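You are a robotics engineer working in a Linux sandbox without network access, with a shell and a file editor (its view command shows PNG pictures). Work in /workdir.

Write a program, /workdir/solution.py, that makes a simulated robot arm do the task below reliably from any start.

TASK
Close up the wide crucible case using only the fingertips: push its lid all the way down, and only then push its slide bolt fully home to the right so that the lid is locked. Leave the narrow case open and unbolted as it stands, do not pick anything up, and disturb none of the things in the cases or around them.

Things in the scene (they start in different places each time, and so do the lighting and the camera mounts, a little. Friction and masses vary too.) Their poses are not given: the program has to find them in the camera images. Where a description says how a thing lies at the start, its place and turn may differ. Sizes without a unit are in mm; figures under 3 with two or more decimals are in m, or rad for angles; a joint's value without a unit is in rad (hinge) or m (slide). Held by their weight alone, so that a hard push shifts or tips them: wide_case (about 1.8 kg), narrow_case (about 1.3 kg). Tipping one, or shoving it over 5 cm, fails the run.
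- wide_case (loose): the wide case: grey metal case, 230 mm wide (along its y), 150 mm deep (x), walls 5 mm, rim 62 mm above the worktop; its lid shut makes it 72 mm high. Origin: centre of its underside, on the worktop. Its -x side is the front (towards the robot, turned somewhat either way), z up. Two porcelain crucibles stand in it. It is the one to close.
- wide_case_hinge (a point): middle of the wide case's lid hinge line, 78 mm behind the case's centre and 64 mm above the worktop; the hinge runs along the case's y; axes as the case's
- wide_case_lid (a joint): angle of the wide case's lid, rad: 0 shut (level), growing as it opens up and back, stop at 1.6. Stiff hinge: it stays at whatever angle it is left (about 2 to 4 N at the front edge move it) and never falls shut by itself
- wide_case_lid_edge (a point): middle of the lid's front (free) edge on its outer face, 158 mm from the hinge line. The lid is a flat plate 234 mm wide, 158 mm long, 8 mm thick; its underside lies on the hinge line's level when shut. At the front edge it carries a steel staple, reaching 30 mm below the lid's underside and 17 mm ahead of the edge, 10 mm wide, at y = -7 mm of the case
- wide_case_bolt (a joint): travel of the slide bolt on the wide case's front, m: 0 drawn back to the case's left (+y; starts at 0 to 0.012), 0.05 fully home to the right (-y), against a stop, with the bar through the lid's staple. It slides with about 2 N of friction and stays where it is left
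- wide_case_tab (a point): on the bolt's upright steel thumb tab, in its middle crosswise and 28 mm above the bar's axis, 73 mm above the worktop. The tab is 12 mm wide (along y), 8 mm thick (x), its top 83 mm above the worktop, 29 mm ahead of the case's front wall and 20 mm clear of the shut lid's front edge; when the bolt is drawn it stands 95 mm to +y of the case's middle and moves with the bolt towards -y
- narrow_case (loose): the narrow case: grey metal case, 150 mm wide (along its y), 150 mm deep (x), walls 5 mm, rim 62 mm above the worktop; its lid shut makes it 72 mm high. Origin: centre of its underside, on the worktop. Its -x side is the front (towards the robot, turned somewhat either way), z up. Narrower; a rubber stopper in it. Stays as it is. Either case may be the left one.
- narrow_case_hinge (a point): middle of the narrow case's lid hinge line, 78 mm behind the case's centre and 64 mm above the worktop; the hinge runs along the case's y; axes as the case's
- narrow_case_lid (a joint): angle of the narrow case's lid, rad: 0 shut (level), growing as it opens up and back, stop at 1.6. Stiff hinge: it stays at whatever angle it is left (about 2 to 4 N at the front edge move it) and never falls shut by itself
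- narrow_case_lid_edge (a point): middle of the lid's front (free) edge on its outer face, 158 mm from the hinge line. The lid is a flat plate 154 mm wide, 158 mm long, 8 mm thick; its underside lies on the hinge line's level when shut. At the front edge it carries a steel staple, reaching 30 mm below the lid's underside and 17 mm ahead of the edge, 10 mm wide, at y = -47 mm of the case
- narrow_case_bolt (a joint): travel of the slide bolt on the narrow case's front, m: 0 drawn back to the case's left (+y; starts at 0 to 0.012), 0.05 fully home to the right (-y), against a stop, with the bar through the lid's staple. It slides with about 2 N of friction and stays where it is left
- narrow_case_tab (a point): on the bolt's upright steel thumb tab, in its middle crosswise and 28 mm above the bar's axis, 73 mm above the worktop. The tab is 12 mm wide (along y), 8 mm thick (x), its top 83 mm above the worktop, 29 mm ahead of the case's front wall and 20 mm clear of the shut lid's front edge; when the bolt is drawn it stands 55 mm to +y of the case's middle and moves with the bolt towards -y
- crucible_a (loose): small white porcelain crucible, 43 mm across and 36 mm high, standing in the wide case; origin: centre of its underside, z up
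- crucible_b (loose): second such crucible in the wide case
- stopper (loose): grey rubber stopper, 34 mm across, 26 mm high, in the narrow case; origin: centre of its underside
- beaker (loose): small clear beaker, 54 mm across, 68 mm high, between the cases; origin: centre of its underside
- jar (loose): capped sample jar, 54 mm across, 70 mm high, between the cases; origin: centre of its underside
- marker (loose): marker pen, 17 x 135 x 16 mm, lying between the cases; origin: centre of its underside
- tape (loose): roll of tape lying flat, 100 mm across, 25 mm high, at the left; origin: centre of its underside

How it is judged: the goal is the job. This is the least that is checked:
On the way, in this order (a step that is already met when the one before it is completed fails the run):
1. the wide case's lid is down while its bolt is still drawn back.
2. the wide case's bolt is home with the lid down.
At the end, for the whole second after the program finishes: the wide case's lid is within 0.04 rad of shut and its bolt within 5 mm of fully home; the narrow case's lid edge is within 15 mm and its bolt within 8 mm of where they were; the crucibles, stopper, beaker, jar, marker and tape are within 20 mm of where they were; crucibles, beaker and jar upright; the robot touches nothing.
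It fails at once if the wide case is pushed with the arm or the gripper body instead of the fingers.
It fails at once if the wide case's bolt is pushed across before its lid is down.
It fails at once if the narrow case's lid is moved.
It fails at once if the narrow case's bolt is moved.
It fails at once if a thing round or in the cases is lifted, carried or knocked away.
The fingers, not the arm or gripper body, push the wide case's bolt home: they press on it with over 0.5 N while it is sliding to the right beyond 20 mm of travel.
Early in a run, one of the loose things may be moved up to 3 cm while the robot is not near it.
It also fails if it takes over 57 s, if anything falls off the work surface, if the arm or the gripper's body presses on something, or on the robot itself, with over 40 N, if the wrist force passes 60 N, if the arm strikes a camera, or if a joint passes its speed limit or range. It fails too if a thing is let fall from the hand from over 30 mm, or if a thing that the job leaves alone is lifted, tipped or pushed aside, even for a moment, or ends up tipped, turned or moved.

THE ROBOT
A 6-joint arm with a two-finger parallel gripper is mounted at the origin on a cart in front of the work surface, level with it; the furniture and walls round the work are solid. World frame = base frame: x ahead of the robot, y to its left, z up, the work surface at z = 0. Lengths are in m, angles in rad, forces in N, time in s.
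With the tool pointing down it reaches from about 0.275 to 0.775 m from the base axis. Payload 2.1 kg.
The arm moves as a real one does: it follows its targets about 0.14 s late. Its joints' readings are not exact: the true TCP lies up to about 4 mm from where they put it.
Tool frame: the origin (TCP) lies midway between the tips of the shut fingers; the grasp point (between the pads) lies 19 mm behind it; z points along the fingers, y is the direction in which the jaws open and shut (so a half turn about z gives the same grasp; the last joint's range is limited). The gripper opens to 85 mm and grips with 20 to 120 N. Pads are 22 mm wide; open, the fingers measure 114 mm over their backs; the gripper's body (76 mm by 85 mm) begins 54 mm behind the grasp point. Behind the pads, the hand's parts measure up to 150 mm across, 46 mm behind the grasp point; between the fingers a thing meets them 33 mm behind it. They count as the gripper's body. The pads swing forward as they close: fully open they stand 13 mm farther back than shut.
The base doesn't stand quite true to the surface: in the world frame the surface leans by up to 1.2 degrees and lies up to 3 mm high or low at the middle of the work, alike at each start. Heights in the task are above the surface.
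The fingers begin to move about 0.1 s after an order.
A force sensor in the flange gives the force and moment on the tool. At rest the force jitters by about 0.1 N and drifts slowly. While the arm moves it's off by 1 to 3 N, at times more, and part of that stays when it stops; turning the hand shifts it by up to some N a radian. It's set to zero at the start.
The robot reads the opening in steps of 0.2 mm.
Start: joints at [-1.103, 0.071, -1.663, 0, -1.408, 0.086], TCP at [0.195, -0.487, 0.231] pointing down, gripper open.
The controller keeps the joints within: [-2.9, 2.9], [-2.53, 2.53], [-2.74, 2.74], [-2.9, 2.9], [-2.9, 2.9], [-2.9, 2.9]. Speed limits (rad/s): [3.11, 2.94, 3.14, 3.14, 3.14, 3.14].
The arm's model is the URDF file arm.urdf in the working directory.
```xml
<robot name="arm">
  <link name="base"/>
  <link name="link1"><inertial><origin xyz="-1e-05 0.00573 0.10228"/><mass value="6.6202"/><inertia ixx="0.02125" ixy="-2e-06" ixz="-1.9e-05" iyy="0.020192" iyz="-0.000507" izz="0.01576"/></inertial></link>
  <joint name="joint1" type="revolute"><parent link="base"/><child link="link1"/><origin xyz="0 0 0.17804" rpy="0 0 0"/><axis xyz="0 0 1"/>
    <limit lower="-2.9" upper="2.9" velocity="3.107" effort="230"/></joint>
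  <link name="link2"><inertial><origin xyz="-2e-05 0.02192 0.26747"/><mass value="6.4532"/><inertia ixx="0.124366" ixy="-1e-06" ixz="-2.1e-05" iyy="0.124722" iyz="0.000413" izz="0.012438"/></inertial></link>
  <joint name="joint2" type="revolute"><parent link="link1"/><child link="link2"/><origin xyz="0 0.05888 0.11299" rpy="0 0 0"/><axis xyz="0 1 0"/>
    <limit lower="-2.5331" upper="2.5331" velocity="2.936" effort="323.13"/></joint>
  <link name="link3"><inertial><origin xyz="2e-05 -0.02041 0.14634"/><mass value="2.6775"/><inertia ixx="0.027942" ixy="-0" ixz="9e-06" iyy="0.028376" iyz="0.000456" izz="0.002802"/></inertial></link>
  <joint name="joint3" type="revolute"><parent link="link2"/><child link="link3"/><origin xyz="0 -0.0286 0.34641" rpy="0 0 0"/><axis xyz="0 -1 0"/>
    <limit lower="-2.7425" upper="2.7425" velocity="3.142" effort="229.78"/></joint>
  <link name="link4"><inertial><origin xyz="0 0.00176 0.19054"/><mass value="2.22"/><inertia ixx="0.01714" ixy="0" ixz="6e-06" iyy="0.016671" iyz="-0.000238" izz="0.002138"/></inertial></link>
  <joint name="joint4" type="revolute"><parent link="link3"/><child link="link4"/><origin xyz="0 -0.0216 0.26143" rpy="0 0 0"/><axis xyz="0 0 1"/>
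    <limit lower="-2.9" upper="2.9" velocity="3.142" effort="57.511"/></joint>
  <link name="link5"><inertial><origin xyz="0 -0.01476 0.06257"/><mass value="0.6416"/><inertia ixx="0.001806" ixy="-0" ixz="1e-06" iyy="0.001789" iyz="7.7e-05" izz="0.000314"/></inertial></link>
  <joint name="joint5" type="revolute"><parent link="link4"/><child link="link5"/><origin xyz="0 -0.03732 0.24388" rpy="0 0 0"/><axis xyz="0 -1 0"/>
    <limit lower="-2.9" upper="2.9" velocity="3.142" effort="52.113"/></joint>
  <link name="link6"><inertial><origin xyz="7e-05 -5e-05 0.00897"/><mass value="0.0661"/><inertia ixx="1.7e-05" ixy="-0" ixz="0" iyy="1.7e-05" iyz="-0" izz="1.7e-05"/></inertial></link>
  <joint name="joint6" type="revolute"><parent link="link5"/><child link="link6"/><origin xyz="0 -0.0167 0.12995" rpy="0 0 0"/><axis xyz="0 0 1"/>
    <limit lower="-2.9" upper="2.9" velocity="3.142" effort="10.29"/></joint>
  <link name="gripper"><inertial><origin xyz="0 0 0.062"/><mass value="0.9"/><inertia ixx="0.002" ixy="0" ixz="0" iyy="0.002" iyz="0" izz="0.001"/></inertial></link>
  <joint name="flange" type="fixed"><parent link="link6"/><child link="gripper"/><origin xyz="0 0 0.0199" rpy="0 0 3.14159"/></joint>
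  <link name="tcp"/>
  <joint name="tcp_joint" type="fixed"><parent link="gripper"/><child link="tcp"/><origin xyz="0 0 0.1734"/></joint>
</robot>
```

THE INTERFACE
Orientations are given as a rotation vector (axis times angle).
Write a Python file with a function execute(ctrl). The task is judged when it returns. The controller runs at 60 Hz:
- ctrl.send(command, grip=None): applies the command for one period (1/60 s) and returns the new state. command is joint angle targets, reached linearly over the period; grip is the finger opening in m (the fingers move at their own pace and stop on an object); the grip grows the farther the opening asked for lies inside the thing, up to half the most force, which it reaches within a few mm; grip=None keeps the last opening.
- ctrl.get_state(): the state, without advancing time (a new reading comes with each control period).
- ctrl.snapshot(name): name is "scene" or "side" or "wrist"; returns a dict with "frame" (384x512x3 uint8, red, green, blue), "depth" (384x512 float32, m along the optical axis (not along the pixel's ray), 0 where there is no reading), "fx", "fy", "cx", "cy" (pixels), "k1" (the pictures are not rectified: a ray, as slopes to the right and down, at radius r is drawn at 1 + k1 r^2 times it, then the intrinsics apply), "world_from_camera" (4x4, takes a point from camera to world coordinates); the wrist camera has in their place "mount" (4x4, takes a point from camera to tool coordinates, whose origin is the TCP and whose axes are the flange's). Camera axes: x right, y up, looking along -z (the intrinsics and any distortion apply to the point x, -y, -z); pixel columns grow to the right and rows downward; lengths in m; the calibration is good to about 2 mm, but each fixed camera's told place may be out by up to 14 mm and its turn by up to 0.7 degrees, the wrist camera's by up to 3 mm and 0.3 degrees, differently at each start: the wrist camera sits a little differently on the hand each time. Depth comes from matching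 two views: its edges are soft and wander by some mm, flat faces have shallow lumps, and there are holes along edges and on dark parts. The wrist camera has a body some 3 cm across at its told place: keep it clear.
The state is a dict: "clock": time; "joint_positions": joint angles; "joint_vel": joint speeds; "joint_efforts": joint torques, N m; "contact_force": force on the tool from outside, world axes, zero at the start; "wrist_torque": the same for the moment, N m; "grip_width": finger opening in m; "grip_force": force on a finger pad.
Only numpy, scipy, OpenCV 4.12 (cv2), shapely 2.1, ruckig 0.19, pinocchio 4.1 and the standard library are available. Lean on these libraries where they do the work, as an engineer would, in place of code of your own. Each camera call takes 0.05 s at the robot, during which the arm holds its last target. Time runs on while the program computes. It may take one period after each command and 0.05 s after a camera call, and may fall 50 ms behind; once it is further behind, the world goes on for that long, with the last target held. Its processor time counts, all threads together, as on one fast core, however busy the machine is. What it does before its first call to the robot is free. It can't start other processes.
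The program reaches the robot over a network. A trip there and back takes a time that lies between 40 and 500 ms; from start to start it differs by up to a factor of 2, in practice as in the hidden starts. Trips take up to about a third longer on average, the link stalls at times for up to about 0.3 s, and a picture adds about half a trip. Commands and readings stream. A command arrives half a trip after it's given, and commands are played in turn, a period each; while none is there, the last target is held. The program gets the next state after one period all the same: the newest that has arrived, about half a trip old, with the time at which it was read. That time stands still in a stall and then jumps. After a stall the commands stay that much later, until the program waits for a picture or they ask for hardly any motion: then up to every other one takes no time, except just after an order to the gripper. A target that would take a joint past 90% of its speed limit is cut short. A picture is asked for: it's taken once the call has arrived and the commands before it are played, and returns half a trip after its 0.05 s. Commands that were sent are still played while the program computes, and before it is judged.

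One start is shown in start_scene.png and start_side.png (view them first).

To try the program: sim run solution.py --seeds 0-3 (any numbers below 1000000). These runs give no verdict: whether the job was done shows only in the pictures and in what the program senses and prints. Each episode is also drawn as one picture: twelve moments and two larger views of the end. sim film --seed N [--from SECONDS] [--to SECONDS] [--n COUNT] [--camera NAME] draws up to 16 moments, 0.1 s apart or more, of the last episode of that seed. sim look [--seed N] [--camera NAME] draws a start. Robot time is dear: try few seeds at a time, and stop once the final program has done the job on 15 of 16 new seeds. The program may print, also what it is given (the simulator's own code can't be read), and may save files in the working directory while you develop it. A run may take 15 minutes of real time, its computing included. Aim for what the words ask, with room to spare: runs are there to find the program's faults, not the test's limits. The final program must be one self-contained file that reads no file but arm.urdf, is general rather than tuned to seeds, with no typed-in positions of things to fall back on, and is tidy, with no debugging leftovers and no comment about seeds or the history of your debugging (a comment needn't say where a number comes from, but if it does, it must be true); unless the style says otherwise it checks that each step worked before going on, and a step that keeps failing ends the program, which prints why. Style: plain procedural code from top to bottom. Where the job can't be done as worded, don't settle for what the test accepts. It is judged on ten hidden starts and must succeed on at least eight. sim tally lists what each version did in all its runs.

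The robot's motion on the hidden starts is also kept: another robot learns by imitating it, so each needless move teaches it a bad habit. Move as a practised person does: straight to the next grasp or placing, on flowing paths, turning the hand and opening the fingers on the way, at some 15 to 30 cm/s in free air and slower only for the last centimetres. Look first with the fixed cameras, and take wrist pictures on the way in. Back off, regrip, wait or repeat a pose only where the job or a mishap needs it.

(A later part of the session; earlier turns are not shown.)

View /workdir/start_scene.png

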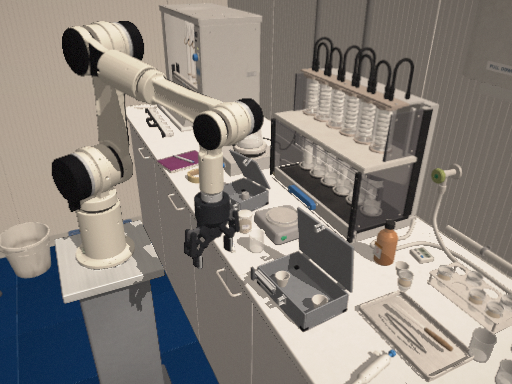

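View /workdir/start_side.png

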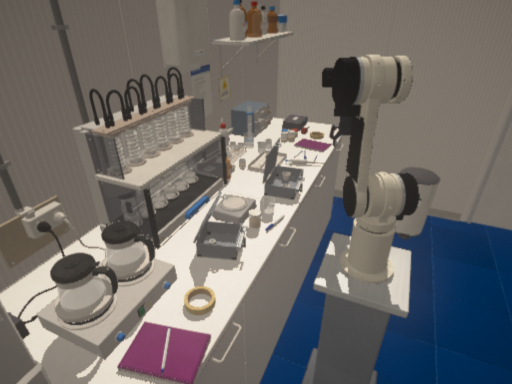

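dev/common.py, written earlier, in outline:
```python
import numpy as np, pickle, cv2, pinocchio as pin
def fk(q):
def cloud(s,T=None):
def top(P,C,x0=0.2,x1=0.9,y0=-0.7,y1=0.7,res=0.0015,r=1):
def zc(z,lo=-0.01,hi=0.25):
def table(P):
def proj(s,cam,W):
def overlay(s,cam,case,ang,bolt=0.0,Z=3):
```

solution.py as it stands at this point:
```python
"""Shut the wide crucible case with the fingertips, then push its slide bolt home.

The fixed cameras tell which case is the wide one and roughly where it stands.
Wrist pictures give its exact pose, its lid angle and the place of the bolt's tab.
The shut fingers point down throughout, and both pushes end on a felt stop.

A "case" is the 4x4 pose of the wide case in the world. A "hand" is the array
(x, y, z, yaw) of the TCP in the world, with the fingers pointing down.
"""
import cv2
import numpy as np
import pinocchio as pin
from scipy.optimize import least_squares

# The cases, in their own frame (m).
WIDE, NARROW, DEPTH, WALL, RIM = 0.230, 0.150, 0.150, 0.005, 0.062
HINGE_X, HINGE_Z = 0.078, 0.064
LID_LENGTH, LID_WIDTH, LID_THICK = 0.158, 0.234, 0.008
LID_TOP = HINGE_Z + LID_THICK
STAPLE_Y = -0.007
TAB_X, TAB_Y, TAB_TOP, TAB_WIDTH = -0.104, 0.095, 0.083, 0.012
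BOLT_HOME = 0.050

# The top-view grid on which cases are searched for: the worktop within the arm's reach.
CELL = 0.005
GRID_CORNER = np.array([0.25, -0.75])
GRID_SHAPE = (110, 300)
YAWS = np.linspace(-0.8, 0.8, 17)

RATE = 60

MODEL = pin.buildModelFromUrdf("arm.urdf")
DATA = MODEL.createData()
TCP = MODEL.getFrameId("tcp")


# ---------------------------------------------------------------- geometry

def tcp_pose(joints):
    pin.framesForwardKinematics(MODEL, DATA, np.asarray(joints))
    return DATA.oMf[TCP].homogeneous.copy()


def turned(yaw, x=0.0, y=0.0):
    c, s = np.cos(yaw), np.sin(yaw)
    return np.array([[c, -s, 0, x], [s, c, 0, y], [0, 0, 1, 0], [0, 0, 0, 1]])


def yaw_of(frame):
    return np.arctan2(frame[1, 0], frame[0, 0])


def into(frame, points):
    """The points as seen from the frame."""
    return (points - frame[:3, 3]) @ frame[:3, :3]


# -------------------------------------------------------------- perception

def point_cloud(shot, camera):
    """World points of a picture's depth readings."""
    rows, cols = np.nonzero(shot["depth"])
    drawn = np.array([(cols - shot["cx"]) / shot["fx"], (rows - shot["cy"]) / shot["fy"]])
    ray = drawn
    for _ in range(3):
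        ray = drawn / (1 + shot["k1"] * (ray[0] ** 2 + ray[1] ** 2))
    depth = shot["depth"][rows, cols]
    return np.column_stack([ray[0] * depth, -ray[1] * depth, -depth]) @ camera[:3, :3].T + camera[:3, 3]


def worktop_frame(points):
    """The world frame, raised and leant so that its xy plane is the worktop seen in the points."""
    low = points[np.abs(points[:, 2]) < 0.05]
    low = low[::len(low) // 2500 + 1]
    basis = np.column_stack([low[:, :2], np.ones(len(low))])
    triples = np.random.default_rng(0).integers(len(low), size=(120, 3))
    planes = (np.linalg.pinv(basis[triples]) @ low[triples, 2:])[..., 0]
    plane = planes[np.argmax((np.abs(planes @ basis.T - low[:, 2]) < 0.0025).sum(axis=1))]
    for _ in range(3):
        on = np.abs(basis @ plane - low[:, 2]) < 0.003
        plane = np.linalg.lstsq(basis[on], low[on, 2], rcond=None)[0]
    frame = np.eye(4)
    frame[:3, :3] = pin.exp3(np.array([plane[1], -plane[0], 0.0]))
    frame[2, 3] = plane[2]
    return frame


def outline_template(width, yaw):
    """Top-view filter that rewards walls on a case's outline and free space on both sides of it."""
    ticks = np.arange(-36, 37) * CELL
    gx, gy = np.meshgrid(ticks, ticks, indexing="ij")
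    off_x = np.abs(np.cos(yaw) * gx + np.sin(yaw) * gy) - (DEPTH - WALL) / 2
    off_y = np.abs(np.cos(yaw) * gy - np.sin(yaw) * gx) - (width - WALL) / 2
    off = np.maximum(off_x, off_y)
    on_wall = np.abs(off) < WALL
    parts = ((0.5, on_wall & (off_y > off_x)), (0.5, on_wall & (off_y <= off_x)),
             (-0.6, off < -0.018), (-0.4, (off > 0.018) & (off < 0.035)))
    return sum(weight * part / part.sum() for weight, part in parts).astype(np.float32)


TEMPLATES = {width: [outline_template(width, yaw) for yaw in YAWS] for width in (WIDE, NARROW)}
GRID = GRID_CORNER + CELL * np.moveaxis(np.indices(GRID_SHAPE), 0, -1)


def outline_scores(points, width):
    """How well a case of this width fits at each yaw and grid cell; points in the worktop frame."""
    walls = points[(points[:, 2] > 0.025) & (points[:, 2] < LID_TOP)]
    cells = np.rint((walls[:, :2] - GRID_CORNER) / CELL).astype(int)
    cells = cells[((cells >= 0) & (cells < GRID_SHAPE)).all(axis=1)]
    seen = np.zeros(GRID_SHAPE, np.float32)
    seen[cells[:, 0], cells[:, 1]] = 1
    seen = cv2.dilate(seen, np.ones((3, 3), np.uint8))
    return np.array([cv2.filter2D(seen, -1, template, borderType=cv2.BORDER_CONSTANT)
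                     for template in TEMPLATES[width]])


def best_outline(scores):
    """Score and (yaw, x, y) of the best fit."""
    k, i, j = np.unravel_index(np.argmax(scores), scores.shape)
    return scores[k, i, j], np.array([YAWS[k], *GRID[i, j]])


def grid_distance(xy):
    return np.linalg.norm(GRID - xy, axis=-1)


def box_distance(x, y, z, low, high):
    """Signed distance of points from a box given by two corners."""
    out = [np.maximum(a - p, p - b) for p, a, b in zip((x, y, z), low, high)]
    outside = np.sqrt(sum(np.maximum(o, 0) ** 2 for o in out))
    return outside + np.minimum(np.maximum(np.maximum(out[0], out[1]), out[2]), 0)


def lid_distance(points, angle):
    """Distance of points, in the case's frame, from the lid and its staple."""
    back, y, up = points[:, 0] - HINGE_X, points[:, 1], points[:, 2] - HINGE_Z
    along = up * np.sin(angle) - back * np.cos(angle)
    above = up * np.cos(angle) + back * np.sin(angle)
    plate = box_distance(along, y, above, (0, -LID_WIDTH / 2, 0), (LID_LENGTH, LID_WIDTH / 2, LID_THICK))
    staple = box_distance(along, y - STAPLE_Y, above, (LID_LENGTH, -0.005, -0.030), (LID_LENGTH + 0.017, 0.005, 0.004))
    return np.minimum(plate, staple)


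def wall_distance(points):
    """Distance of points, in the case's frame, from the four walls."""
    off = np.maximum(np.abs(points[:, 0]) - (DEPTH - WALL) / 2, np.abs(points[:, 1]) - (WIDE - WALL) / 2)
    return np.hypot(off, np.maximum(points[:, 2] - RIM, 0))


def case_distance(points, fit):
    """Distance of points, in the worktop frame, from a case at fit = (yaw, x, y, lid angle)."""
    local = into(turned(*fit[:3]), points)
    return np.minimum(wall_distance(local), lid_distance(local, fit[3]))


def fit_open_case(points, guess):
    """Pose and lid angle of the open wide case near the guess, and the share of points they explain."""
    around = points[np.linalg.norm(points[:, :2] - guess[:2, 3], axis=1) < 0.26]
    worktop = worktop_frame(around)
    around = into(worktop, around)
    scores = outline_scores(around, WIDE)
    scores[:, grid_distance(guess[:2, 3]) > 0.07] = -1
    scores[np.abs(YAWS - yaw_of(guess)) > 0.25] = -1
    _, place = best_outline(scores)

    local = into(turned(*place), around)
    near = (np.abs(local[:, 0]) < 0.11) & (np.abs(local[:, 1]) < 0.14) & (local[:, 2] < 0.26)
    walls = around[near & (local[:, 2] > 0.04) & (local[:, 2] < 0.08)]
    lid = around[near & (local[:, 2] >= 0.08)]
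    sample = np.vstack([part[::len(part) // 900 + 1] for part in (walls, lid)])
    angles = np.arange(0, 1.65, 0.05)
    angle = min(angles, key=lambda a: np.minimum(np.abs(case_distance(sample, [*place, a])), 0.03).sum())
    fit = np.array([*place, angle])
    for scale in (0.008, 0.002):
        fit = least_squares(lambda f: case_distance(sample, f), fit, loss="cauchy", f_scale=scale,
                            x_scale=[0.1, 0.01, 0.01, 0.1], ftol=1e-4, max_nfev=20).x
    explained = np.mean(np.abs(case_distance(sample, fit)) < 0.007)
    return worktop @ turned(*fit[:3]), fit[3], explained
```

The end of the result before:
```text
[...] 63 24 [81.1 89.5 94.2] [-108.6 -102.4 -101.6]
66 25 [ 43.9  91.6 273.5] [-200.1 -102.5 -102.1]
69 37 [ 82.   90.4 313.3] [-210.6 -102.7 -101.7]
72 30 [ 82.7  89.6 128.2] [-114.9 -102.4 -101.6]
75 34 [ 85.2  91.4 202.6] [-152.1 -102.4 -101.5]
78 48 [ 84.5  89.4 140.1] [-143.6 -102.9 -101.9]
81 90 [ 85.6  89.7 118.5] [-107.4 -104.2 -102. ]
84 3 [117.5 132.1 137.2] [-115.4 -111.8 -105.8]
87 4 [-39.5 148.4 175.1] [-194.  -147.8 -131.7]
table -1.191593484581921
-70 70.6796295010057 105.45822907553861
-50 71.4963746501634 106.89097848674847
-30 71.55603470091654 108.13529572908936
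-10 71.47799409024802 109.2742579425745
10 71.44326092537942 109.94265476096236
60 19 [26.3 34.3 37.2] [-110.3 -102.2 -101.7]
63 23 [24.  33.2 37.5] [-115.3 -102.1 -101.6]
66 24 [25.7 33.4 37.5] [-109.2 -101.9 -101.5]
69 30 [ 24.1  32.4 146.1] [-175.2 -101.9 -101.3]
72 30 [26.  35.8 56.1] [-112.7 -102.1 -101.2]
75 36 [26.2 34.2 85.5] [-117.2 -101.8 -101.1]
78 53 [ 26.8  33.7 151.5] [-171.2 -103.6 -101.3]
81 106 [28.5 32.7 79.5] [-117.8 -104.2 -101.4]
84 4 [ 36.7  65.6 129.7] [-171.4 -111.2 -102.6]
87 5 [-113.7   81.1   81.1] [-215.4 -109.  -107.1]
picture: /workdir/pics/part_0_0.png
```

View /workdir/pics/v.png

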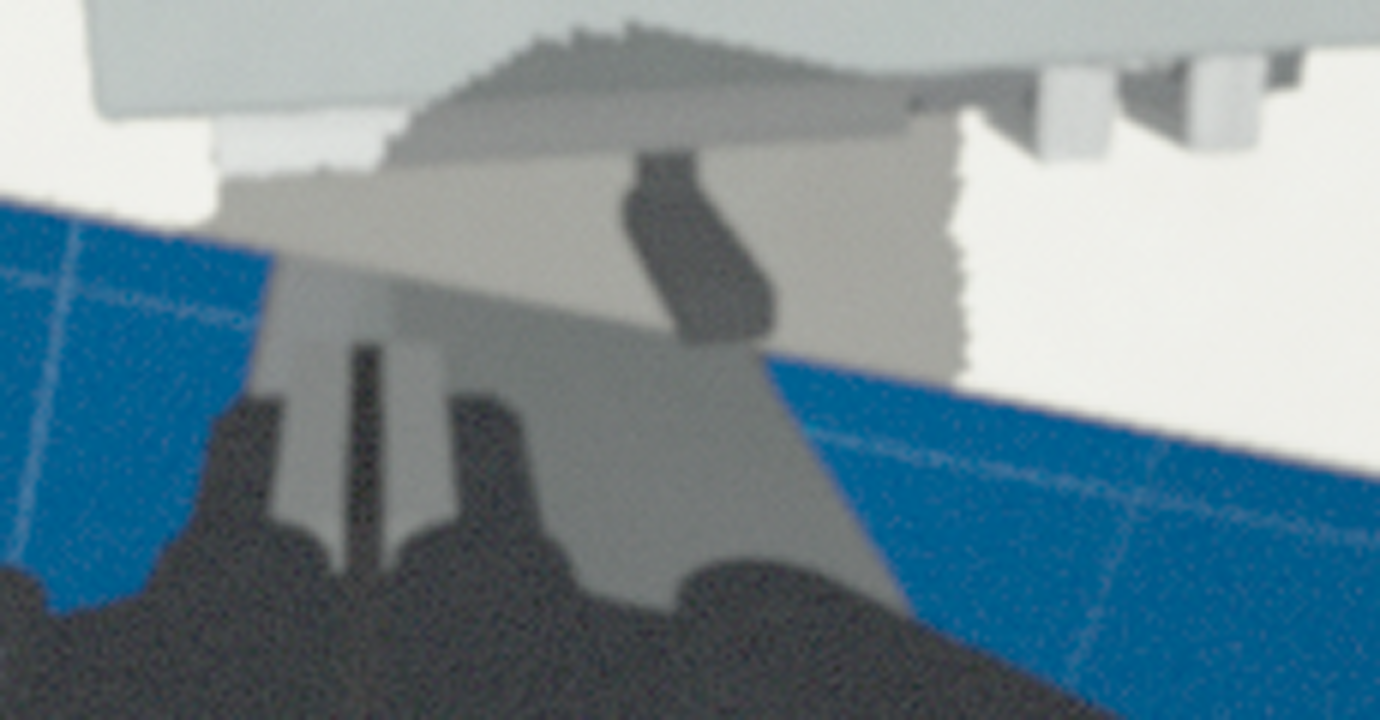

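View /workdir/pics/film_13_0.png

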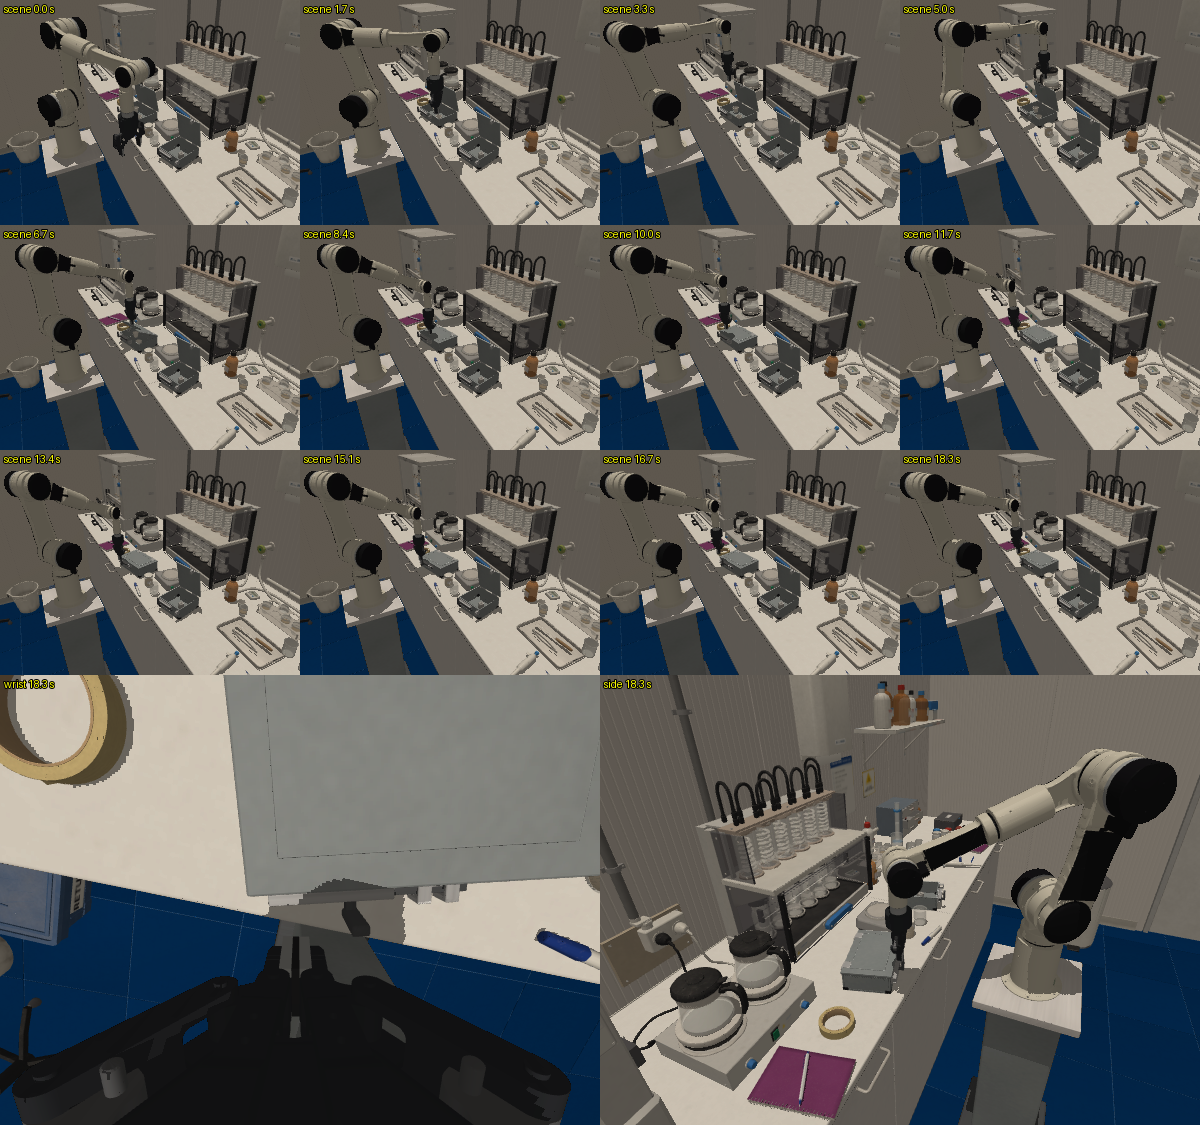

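```bash
cd /workdir; cat > solution.py <<'E'
"""Shut the wide crucible case with the fingertips, then push its slide bolt home.

The fixed cameras tell which case is the wide one and roughly where it stands. A wrist
picture from above gives its exact pose and lid angle. The shut fingers then sweep the lid
down until they feel it seat. A close picture checks the lid and locates the bolt's tab,
the fingers push the tab across, and a last picture checks the bolt.

"case" is the 4x4 pose of the wide case in the world. A "hand" is the array (x, y, z, yaw)
of the TCP in the world, fingers down. "arm" holds the controller and the last targets sent.
"""
import cv2
import numpy as np
import pinocchio as pin
from scipy import ndimage
from scipy.optimize import least_squares

# The cases, in their own frame (m).
WIDE, NARROW, DEPTH, WALL, RIM = 0.230, 0.150, 0.150, 0.005, 0.062
HINGE_X, HINGE_Z = 0.078, 0.064
LID_LENGTH, LID_WIDTH, LID_THICK = 0.158, 0.234, 0.008
LID_TOP = HINGE_Z + LID_THICK
STAPLE_Y, STAPLE_AHEAD, STAPLE_BELOW, STAPLE_WIDTH = -0.007, 0.017, 0.030, 0.010
TAB_X, TAB_Y, TAB_TOP, TAB_WIDTH = -0.104, 0.095, 0.083, 0.012
BOLT_HOME = 0.050

# The shut fingers: half their width, and half their thickness where they meet the tab.
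FINGER_HALF_WIDTH, FINGER_HALF_THICK = 0.011, 0.014

# Places of the hand, in the case's frame.
PUSH_Y = 0.020                      # on the lid: near its middle, clear of the staple
PUSH_RADIUS = 0.141                 # on the lid: distance from the hinge
OVERVIEW = (-0.035, PUSH_Y, 0.285)  # above any open lid, with the whole case in view
HOVER_X, HOVER_Z = -0.110, 0.105    # above the bolt, with its tab and the lid's corner in view
TAB_PUSH_Z = 0.066

# What counts as found and as done.
MIN_OUTLINE_SCORE = 0.5
MIN_EXPLAINED = 0.7
LID_SHUT = 0.02                     # rad
BOLT_SLACK = 0.0025
TRIES = 3

# Motion.
RATE = 60
FREE_SPEED, TURN_SPEED = 0.28, 1.2  # m/s, rad/s
BLEND = np.hanning(26)[1:-1] / np.hanning(26).sum()
UPRIGHT_REACH, WRIST_TO_TCP = 0.76, 0.323
SEAT_FORCE, BLOCKED_FORCE = 8.0, 15.0

# The top-view grid on which the cases are sought: the worktop within the arm's reach.
CELL = 0.005
GRID_SHAPE = (110, 300)
GRID = np.array([0.25, -0.75]) + CELL * np.moveaxis(np.indices(GRID_SHAPE), 0, -1)
YAWS = np.linspace(-0.8, 0.8, 17)

MODEL = pin.buildModelFromUrdf("arm.urdf")
DATA = MODEL.createData()
TCP = MODEL.getFrameId("tcp")


# ---------------------------------------------------------------- geometry

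def tcp_pose(joints):
    pin.framesForwardKinematics(MODEL, DATA, np.asarray(joints))
    return DATA.oMf[TCP].homogeneous.copy()


def flat_pose(yaw, x=0.0, y=0.0):
    c, s = np.cos(yaw), np.sin(yaw)
    return np.array([[c, -s, 0, x], [s, c, 0, y], [0, 0, 1, 0], [0, 0, 0, 1]])


def yaw_of(frame):
    return np.arctan2(frame[1, 0], frame[0, 0])


def into(frame, points):
    """The points as seen from the frame."""
    return (points - frame[:3, 3]) @ frame[:3, :3]


def hand_at(case, x, y, z):
    """The hand at a point of the case's frame, square to the case, its camera to the back."""
    return np.append((case @ [x, y, z, 1])[:3], yaw_of(case))


def hand_on_lid(case, angle):
    """The hand whose leading fingertip edge lies on the lid's outer face at this lid angle."""
    c, s = np.cos(angle), np.sin(angle)
    return hand_at(case, HINGE_X - PUSH_RADIUS * c + LID_THICK * s + FINGER_HALF_WIDTH, PUSH_Y,
                   HINGE_Z + PUSH_RADIUS * s + LID_THICK * c)


def touch_y(travel):
    """The TCP's y in the case's frame when the fingers touch the tab at this bolt travel."""
    return TAB_Y - travel + TAB_WIDTH / 2 + FINGER_HALF_THICK


# -------------------------------------------------------------- perception

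def point_cloud(shot, camera):
    """A picture's depth readings as points, in the frame in which the camera's pose is given."""
    rows, cols = np.nonzero(shot["depth"])
    drawn = np.array([(cols - shot["cx"]) / shot["fx"], (rows - shot["cy"]) / shot["fy"]])
    ray = drawn
    for _ in range(3):
        ray = drawn / (1 + shot["k1"] * (ray[0] ** 2 + ray[1] ** 2))
    depth = shot["depth"][rows, cols]
    return np.column_stack([ray[0] * depth, -ray[1] * depth, -depth]) @ camera[:3, :3].T + camera[:3, 3]


def thinned(points, count):
    return points[::len(points) // count + 1]


def worktop_frame(points):
    """The world frame, raised and leant so that its xy plane is the worktop seen in the points."""
    low = thinned(points[np.abs(points[:, 2]) < 0.05], 2500)
    basis = np.column_stack([low[:, :2], np.ones(len(low))])
    triples = np.random.default_rng(0).integers(len(low), size=(120, 3))
    planes = (np.linalg.pinv(basis[triples]) @ low[triples, 2:])[..., 0]
    plane = planes[np.argmax((np.abs(planes @ basis.T - low[:, 2]) < 0.0025).sum(axis=1))]
    for _ in range(3):
        on = np.abs(basis @ plane - low[:, 2]) < 0.003
        plane = np.linalg.lstsq(basis[on], low[on, 2], rcond=None)[0]
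    frame = np.eye(4)
    frame[:3, :3] = pin.exp3(np.array([plane[1], -plane[0], 0.0]))
    frame[2, 3] = plane[2]
    return frame


def outline_template(width, yaw):
    """Top-view filter that rewards walls on a case's outline and free space on both sides of it."""
    gx, gy = CELL * (np.indices((73, 73)) - 36)
    off_x = np.abs(np.cos(yaw) * gx + np.sin(yaw) * gy) - (DEPTH - WALL) / 2
    off_y = np.abs(np.cos(yaw) * gy - np.sin(yaw) * gx) - (width - WALL) / 2
    off = np.maximum(off_x, off_y)
    on_wall = np.abs(off) < WALL
    parts = ((0.5, on_wall & (off_y > off_x)), (0.5, on_wall & (off_y <= off_x)),
             (-0.6, off < -0.018), (-0.4, (off > 0.018) & (off < 0.035)))
    return sum(weight * part / part.sum() for weight, part in parts).astype(np.float32)


def outline_scores(points, width):
    """How well an open case of this width fits at each yaw and grid cell; points in the worktop frame."""
    walls = points[(points[:, 2] > 0.025) & (points[:, 2] < LID_TOP)]
    cells = np.rint((walls[:, :2] - GRID[0, 0]) / CELL).astype(int)
    cells = cells[((cells >= 0) & (cells < GRID_SHAPE)).all(axis=1)]
    seen = np.zeros(GRID_SHAPE, np.float32)
    seen[cells[:, 0], cells[:, 1]] = 1
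    seen = cv2.dilate(seen, np.ones((3, 3), np.uint8))
    return np.array([cv2.filter2D(seen, -1, outline_template(width, yaw), borderType=cv2.BORDER_CONSTANT)
                     for yaw in YAWS])


def best_outline(scores):
    """Score and (yaw, x, y) of the best fit."""
    k, i, j = np.unravel_index(np.argmax(scores), scores.shape)
    return scores[k, i, j], np.array([YAWS[k], *GRID[i, j]])


def grid_distance(xy):
    return np.linalg.norm(GRID - xy, axis=-1)


def find_wide_case(ctrl):
    """Rough pose of the wide case from the fixed cameras, or None."""
    views = []
    for name in ("scene", "side"):
        shot = ctrl.snapshot(name)
        points = point_cloud(shot, shot["world_from_camera"])
        points = points[((points[:, :2] > GRID[0, 0]) & (points[:, :2] < GRID[-1, -1])).all(axis=1)]
        views.append(into(worktop_frame(points), points))
    wide, narrow = (np.maximum(*(outline_scores(view, width) for view in views)) for width in (WIDE, NARROW))

    # Of the two best places for the wide case, take the one that also leaves a narrow case elsewhere.
    choices = []
    for _ in range(2):
        score, place = best_outline(wide)
        taken = grid_distance(place[1:]) < (WIDE + NARROW) / 2
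        choices.append((score + narrow[:, ~taken].max(), score, place))
        wide[:, taken] = -1
    _, score, place = max(choices, key=lambda choice: choice[0])
    return flat_pose(*place) if score > MIN_OUTLINE_SCORE else None


def box_distance(coords, low, high):
    """Signed distance of points (one row per axis) from the box between two corners."""
    out = np.array([np.maximum(a - p, p - b) for p, a, b in zip(coords, low, high)])
    return np.linalg.norm(np.maximum(out, 0), axis=0) + np.minimum(out.max(axis=0), 0)


def case_distance(points, fit):
    """Distance of points from the walls, lid and staple of a wide case at (yaw, x, y, lid angle)."""
    x, y, z = into(flat_pose(*fit[:3]), points).T
    walls = np.hypot(np.maximum(np.abs(x) - (DEPTH - WALL) / 2, np.abs(y) - (WIDE - WALL) / 2),
                     np.maximum(z - RIM, 0))
    c, s = np.cos(fit[3]), np.sin(fit[3])
    on_lid = ((z - HINGE_Z) * s - (x - HINGE_X) * c, y, (z - HINGE_Z) * c + (x - HINGE_X) * s)
    plate = box_distance(on_lid, (0, -LID_WIDTH / 2, 0), (LID_LENGTH, LID_WIDTH / 2, LID_THICK))
    staple = box_distance(on_lid, (LID_LENGTH, STAPLE_Y - STAPLE_WIDTH / 2, -STAPLE_BELOW),
                          (LID_LENGTH + STAPLE_AHEAD, STAPLE_Y + STAPLE_WIDTH / 2, LID_THICK / 2))
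    return np.min([walls, plate, staple], axis=0)


def fit_case_from(points, place):
    """Fit the case from a starting (yaw, x, y); returns the share of points explained and the fit."""
    x, y, z = into(flat_pose(*place), points).T
    near = (np.abs(x) < DEPTH / 2 + 0.035) & (np.abs(y) < WIDE / 2 + 0.025)
    low, high = points[near & (z > 0.04) & (z < 0.09)], points[near & (z >= 0.09) & (z < 0.255)]
    sample = np.vstack([thinned(low, 900), thinned(high, 900)])
    if len(sample) < 300:
        return 0.0, np.append(place, 0.0)
    angle = min(np.arange(0, 1.65, 0.05),
                key=lambda a: np.minimum(np.abs(case_distance(sample, [*place, a])), 0.03).sum())
    fit = np.append(place, angle)
    for scale in (0.008, 0.002):
        fit = least_squares(lambda f: case_distance(sample, f), fit, loss="cauchy", f_scale=scale,
                            x_scale=[0.1, 0.01, 0.01, 0.1], ftol=1e-4, max_nfev=20).x
    return np.mean(np.abs(case_distance(sample, fit)) < 0.007), fit


def read_overview(points, case):
    """The case's pose and lid angle from a picture from above; the angle is None if nothing fits."""
    points = points[np.linalg.norm(points[:, :2] - case[:2, 3], axis=1) < 0.26]
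    worktop = worktop_frame(points)
    points = into(worktop, points)
    scores = outline_scores(points, WIDE)
    scores[:, grid_distance(case[:2, 3]) > 0.07] = -1
    scores[np.abs(YAWS - yaw_of(case)) > 0.25] = -1

    # A low lid hides the outline, so the last known place is tried as well.
    for place in (best_outline(scores)[1], [yaw_of(case), *case[:2, 3]]):
        explained, fit = fit_case_from(points, place)
        if explained > MIN_EXPLAINED:
            return worktop @ flat_pose(*fit[:3]), fit[3]
    return case, None


def largest_patch(points):
    """The points of the largest connected patch, as seen from above."""
    cells = tuple(((points[:, :2] - points[:, :2].min(axis=0)) / 0.002).astype(int).T)
    seen = np.zeros((cells[0].max() + 1, cells[1].max() + 1), bool)
    seen[cells] = True
    labels = ndimage.label(seen)[0][cells]
    return points[labels == np.bincount(labels).argmax()]


def edge_line(along, across, start, stop):
    """Slope and offset of a patch's border on the side of greatest `across`, from start to stop."""
    border = []
    for middle in np.arange(start, stop, 0.005):
        strip = np.abs(along - middle) < 0.0025
        if strip.any():
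            border.append((middle, across[strip].max()))
    return np.polyfit(*np.transpose(border), 1)


def read_close_up(points, case):
    """The case's pose and the bolt's travel from a picture of the lid's front left corner.

    The travel is None if the lid is not shut, and zero if the tab cannot be seen.
    """
    points = into(case, points)
    points = points[(np.abs(points[:, :2]) < 0.3).all(axis=1)]
    rise = np.median(points[np.abs(points[:, 2]) < 0.012, 2])
    points[:, 2] -= rise
    x, y, z = points.T
    patch = points[(np.abs(x + 0.035) < 0.015) & (np.abs(y - 0.065) < 0.02)]
    if len(patch) < 200:
        return case, None
    lid_x, _, lid_z = np.median(patch, axis=0)
    if not abs(lid_z - LID_TOP) < LID_SHUT * (HINGE_X - lid_x):
        return case, None

    lid_x, lid_y, _ = largest_patch(points[np.abs(z - lid_z) < 0.005]).T
    left_slope, left = edge_line(lid_x, lid_y, lid_x.min() + 0.02, lid_x.max() - 0.02)
    front_slope, front = edge_line(lid_y, -lid_x, lid_y.max() - 0.09, lid_y.max() - 0.02)
    corner = np.linalg.solve([[-left_slope, 1], [-1, -front_slope]], [left, front])
    blur = 0.001  # soft depth edges make the lid look this much smaller
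    shift = (flat_pose((left_slope + front_slope) / 2, *corner)
             @ flat_pose(0, LID_LENGTH - HINGE_X - blur, blur - LID_WIDTH / 2))

    x, y, z = into(shift, points).T
    tab = y[(np.abs(x - TAB_X) < 0.007) & (np.abs(z - TAB_TOP + 0.002) < 0.004)
            & (y > TAB_Y - BOLT_HOME - TAB_WIDTH) & (y < TAB_Y + TAB_WIDTH)]
    shift[2, 3] = rise
    return case @ shift, TAB_Y - np.median(tab) if len(tab) > 20 else 0.0


def wrist_cloud(arm):
    """Take a wrist picture as the arm comes to rest and return its points in the world."""
    for _ in range(8):
        send(arm, arm["hand"])
    shot = arm["ctrl"].snapshot("wrist")
    tool = tcp_pose(arm["ctrl"].get_state()["joint_positions"])
    points = point_cloud(shot, shot["mount"])

    # The shut fingers lie on the tool's axis, so they show the camera mount's sideways error.
    fingers = points[(np.abs(points - [0.008, 0, -0.023]) < [0.005, 0.022, 0.009]).all(axis=1)]
    if len(fingers) > 100:
        points[:, 1] -= np.percentile(fingers[:, 1], [4, 96]).mean()
    return points @ tool[:3, :3].T + tool[:3, 3]


# ------------------------------------------------------------------ motion

def hand_now(state):
    tool = tcp_pose(state["joint_positions"])
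    return np.append(tool[:3, 3], yaw_of(tool))


def send(arm, hand):
    """Command the hand for one period, fingers shut. Far out, the hand leans to stay within reach."""
    radius = np.hypot(hand[0], hand[1])
    lean = max(radius - UPRIGHT_REACH, 0) / WRIST_TO_TCP
    turn = pin.exp3(np.array([hand[1], -hand[0], 0]) * lean / radius) @ flat_pose(hand[3])[:3, :3]
    goal = pin.SE3(turn @ np.diag([1.0, -1.0, -1.0]), hand[:3])
    joints = arm["joints"]
    for _ in range(2):
        error = pin.log6(pin.SE3(tcp_pose(joints)).actInv(goal)).vector
        jacobian = pin.computeFrameJacobian(MODEL, DATA, joints, TCP)
        joints = joints + np.linalg.solve(jacobian.T @ jacobian + 1e-5 * np.eye(6), jacobian.T @ error)
    arm["joints"], arm["hand"] = joints, hand
    return arm["ctrl"].send(joints, grip=0.0)


def move(arm, legs, max_force=np.inf):
    """Follow (hand, speed) legs with blended corners. If blocked, give way and return False."""
    hands, times = [arm["hand"]], [0.0]
    for hand, speed in legs:
        step = hand - hands[-1]
        times.append(times[-1] + max(np.linalg.norm(step[:3]) / speed, abs(step[3]) / TURN_SPEED, 1e-4))
        hands.append(hand)
    ticks = np.arange(2 - len(BLEND), times[-1] * RATE + len(BLEND)) / RATE
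    path = np.column_stack([np.convolve(np.interp(ticks, times, axis), BLEND, "valid")
                            for axis in np.transpose(hands)])
    rest = arm["ctrl"].get_state()["contact_force"]
    for hand in path:
        state = send(arm, hand)
        if np.linalg.norm(state["contact_force"] - rest) > max_force:
            send(arm, hand_now(state))
            return False
    return True


def press_down(arm, rest, lowest):
    """Creep down until the force has risen from `rest` by SEAT_FORCE, but not below `lowest`.

    The arm is stiff and the link is late, so the target never gets more than 2 mm below the
    height last read. That bounds the force whatever the delay.
    """
    state = arm["ctrl"].get_state()
    for _ in range(4 * RATE):
        hand, height = arm["hand"].copy(), hand_now(state)[2]
        if state["contact_force"][2] - rest[2] > SEAT_FORCE or height < lowest:
            hand[2] = height
            send(arm, hand)
            return
        hand[2] -= np.clip(hand[2] - height + 0.002, 0, 0.012 / RATE)
        state = send(arm, hand)


def go_over_case(arm, case):
    """Go to the overview, gaining its height early so as to pass above both lids."""
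    goal = hand_at(case, *OVERVIEW)
    step = goal - arm["hand"]
    climb = max(step[2], 0)
    share = 0.0 if climb > 0.1 else min(0.09 / np.linalg.norm(step[:2]), 1.0)
    via = arm["hand"] + share * step
    via[2] = goal[2]
    move(arm, [(via, FREE_SPEED), (goal, FREE_SPEED)])


def push_lid(arm, case, angle):
    """Reach behind the lid, sweep it down about its hinge and press it onto the rim."""
    rest = arm["ctrl"].get_state()["contact_force"]
    behind = hand_on_lid(case, angle + 0.08)
    over = behind.copy()
    over[2] = hand_at(case, 0, 0, HINGE_Z + (LID_LENGTH + STAPLE_AHEAD) * np.sin(angle) + 0.03)[2]
    legs = [(over, 0.22), (behind, 0.16)]
    for a in np.linspace(angle + 0.08, 0.035, 40)[1:]:
        gently = a > angle - 0.04 or a < 0.11
        legs.append((hand_on_lid(case, a), 0.06 if gently else 0.15))
    if not move(arm, legs, BLOCKED_FORCE):
        return False
    press_down(arm, rest, lowest=hand_on_lid(case, -0.08)[2])
    return True


def go_beside_tab(arm, case):
    """Lift off the lid and go above the place where the push on the bolt begins."""
    lift = arm["hand"] + [0, 0, 0.025, 0]
    move(arm, [(lift, 0.16), (hand_at(case, HOVER_X, touch_y(0) + 0.009, HOVER_Z), 0.22)])


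def push_bolt(arm, case, travel):
    """Dip beside the tab, push it home and lift clear.

    The case slides at little more force than the bolt does, so the stop is hard to feel: the
    stroke is measured out, and ends a millimetre past home.
    """
    start, end = touch_y(travel) + 0.008, touch_y(BOLT_HOME) - 0.001
    move(arm, [(hand_at(case, TAB_X, start, TAB_TOP + 0.008), 0.14),
               (hand_at(case, TAB_X, start, TAB_PUSH_Z), 0.10),
               (hand_at(case, TAB_X, end + 0.005, TAB_PUSH_Z), 0.06),
               (hand_at(case, TAB_X, end, TAB_PUSH_Z), 0.02)], BLOCKED_FORCE)
    # The arm trails its target: let it finish the stroke before turning back.
    for _ in range(10):
        send(arm, arm["hand"])
    clear = arm["hand"] + np.append(0.008 * case[:3, 1] + [0, 0, 0.003], 0)
    move(arm, [(clear, 0.08), (hand_at(case, HOVER_X, end + 0.014, HOVER_Z), 0.16)])


# ----------------------------------------------------------------- the job

def execute(ctrl):
    state = ctrl.get_state()
    arm = {"ctrl": ctrl, "joints": np.array(state["joint_positions"]), "hand": hand_now(state)}

    for _ in range(TRIES):
        case = find_wide_case(ctrl)
        if case is not None:
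            break
    else:
        print("Stopped: the fixed cameras do not show the wide case.")
        return

    for _ in range(TRIES):
        go_over_case(arm, case)
        case, angle = read_overview(wrist_cloud(arm), case)
        if angle is None:
            trouble = "the wrist picture does not match the wide case"
        elif not push_lid(arm, case, angle):
            trouble = "the fingers were blocked while pushing the lid"
        else:
            go_beside_tab(arm, case)
            case, travel = read_close_up(wrist_cloud(arm), case)
            if travel is not None:
                break
            trouble = "the lid is not shut after the push"
        print(f"Lid: {trouble}.")
    else:
        go_over_case(arm, case)
        print(f"Stopped with the bolt untouched: {trouble}.")
        return

    for _ in range(TRIES):
        push_bolt(arm, case, travel)
        case, travel = read_close_up(wrist_cloud(arm), case)
        if travel is None:
            print("Stopped: the lid no longer looks shut.")
            return
        if travel > BOLT_HOME - BOLT_SLACK:
            print(f"Done: the lid is shut and the bolt is home ({travel * 1000:.1f} mm of travel).")
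            return
        print(f"Bolt: seen at only {travel * 1000:.1f} mm of travel.")
    print("Stopped: the bolt will not go home.")
E
cat > dev/logged.py <<'E'
import sys,os,pickle
sys.path.insert(0,'/workdir')
import numpy as np
import solution as S
class C:
    def __init__(s,c): s.c=c;s.log=[];s.shots=[];s.tag=''
    def get_state(s): return s.c.get_state()
    def send(s,q,grip=None):
        st=s.c.send(q,grip);s.log.append((q,st,s.tag));return st
    def snapshot(s,n):
        r=s.c.snapshot(n);s.shots.append((n,r,s.c.get_state()));return r
def execute(ctrl):
    c=C(ctrl);calls=[]
    def wrap(n):
        f=getattr(S,n)
        def g(*a,**k):
            old=c.tag;c.tag=n;r=f(*a,**k);c.tag=old;calls.append((n,r));return r
        setattr(S,n,g)
    for n in 'find_wide_case read_overview read_close_up fit_case_from go_over_case push_lid press_down go_beside_tab push_bolt'.split(): wrap(n)
    try: S.execute(c)
    finally:
        i=0
        while os.path.exists(f'data/r{i}.pkl'): i+=1
        pickle.dump(dict(log=c.log,shots=c.shots,calls=calls),open(f'data/r{i}.pkl','wb'));print('log',i)
E
cat > dev/an.py <<'E'
from common import *
import sys
np.set_printoptions(suppress=True,linewidth=200,precision=1)
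yaw=lambda c:np.arctan2(c[1,0],c[0,0])
def rel(a,b):
    r=np.linalg.inv(a)@b;return '%s %.3f'%(r[:3,3]*1000,yaw(r))
for g in sys.argv[1:]:
    d=pickle.load(open(f'/workdir/data/r{g}.pkl','rb'));K=lambda n:[r for m,r in d['calls'] if m==n]
    c0=K('find_wide_case')[-1];c1,a=K('read_overview')[-1];cl=K('read_close_up')
    print(f'--{g} case',c1[:2,3]*1000,'yaw %.2f lid %.2f'%(yaw(c1),a),'expl',['%.2f'%r[0] for r in K('fit_case_from')],'coarse->over',rel(c0,c1))
    print('   over->close',rel(c1,cl[0][0]),'close->end',rel(cl[0][0],cl[-1][0]),'travel',[None if t is None else round(t*1000,1) for _,t in cl])
    def seg(t,c):
        L=[l for l in d['log'] if l[2] in t];I=np.linalg.inv(c)
        return np.array([(I@fk(s['joint_positions']))[:3,3]*1000 for _,s,_ in L]),np.array([s['contact_force']@c[:3,:3] for _,s,_ in L])
    P,F=seg(['push_lid'],c1);f0=F[:5].mean(0);F=F-f0
    P2,F2=seg(['press_down'],c1);P3,F3=seg(['go_beside_tab'],c1)
    print('   lid Fx max %.1f Fz range %.1f %.1f'%(F[:,0].max(),F[:,2].min(),F[:,2].max()),'seat z %.1f'%P2[-1,2],'creep %.2fs'%(len(P2)/60),'peak %.1f'%(F3[:,2].max()-f0[2]))
    P,F=seg(['push_bolt'],cl[0][0]);F=F-F[:5].mean(0);e=P[:,1].argmin();k=(P[:e,2]<72)
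    mid=(P[:e,1]<95)&(P[:e,1]>72);fm=np.median(F[:e][mid],0)
    on=np.nonzero(k&(F[:e,1]>fm[1]*.6))[0]
    print('   bolt F',fm,'max %.1f'%F[:,1].max(),'onset-pred %.1f'%(P[on[0],1]-(115-cl[0][1]*1000)) if len(on) else '','end y %.1f'%P[e,1],'Fy last',[round(float(np.median(F[:e+8][(abs(P[:e+8,1]-y)<.75),1])),1) if (abs(P[:e+8,1]-y)<.75).any() else None for y in (69,67.5,66,65,64)])
E
sim run dev/logged.py --seeds 1; sim run dev/logged.py --seeds 2;  sim run dev/logged.py --seeds 3; cd dev; python an.py 0 1 2
```

```text
seed 1: ran (12.07 s, 0.31 s of it while the program computed)
  peaks (forces smoothed over 0.04 s; joint_speed as a share of its limit): {'wrist_N': 14.66, 'joint_speed': 0.25}
  printed:
    Done: the lid is shut and the bolt is home (49.0 mm of travel).
    log 0
seed 1 drawn, picture: /workdir/pics/film_14_1.png
1 run
seed 2: ran (13.86 s, 0.28 s of it while the program computed)
  peaks (forces smoothed over 0.04 s; joint_speed as a share of its limit): {'wrist_N': 15.44, 'joint_speed': 0.22}
  printed:
    Done: the lid is shut and the bolt is home (49.5 mm of travel).
    log 1
seed 2 drawn, picture: /workdir/pics/film_15_2.png
1 run
seed 3: ran (12.61 s, 0.29 s of it while the program computed)
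  peaks (forces smoothed over 0.04 s; joint_speed as a share of its limit): {'wrist_N': 16.38, 'joint_speed': 0.29}
  printed:
    Done: the lid is shut and the bolt is home (49.9 mm of travel).
    log 2
seed 3 drawn, picture: /workdir/pics/film_16_3.png
1 run
--0 case [ 496.3 -393.7] yaw 0.18 lid 1.23 expl ['0.87'] coarse->over [12.4  4.   0.8] -0.017
   over->close [-3.  -0.5 -2.4] -0.010 close->end [-0.5  1.1  0.7] -0.007 travel [np.float64(0.3), np.float64(49.0)]
   lid Fx max 3.1 Fz range -0.8 3.9 seat z 68.7 creep 1.17s peak 14.5
   bolt F [-1.3  2.8  1.5] max 3.6 onset-pred -3.8 end y 64.2 Fy last [2.9, 2.6, 2.7, 2.7, 2.8]
--1 case [592.7 144.1] yaw 0.00 lid 1.26 expl ['0.88'] coarse->over [-17.3  -5.9   6.7] 0.000
   over->close [-2.9 -1.6 -0.4] 0.002 close->end [-0.2  0.4  0.1] 0.001 travel [np.float64(4.3), np.float64(49.5)]
   lid Fx max 2.8 Fz range -1.9 3.0 seat z 72.7 creep 1.08s peak 15.5
   bolt F [-1.7  2.9 -1.4] max 4.6 onset-pred -1.7 end y 64.3 Fy last [2.9, 2.9, 2.9, 3.5, 3.5]
--2 case [ 464.5 -478.3] yaw 0.10 lid 1.32 expl ['0.87'] coarse->over [ 6.7 10.6 -0.8] -0.099
   over->close [-2.4  1.  -2.3] 0.009 close->end [-1.  -0.8  1.2] -0.024 travel [np.float64(0.4), np.float64(49.9)]
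   lid Fx max 3.7 Fz range -0.4 3.4 seat z 69.1 creep 1.35s peak 16.6
   bolt F [-2.3  2.8  1.5] max 4.6 onset-pred -3.5 end y 64.3 Fy last [2.8, 2.6, 2.6, 3.7, 3.9]
```

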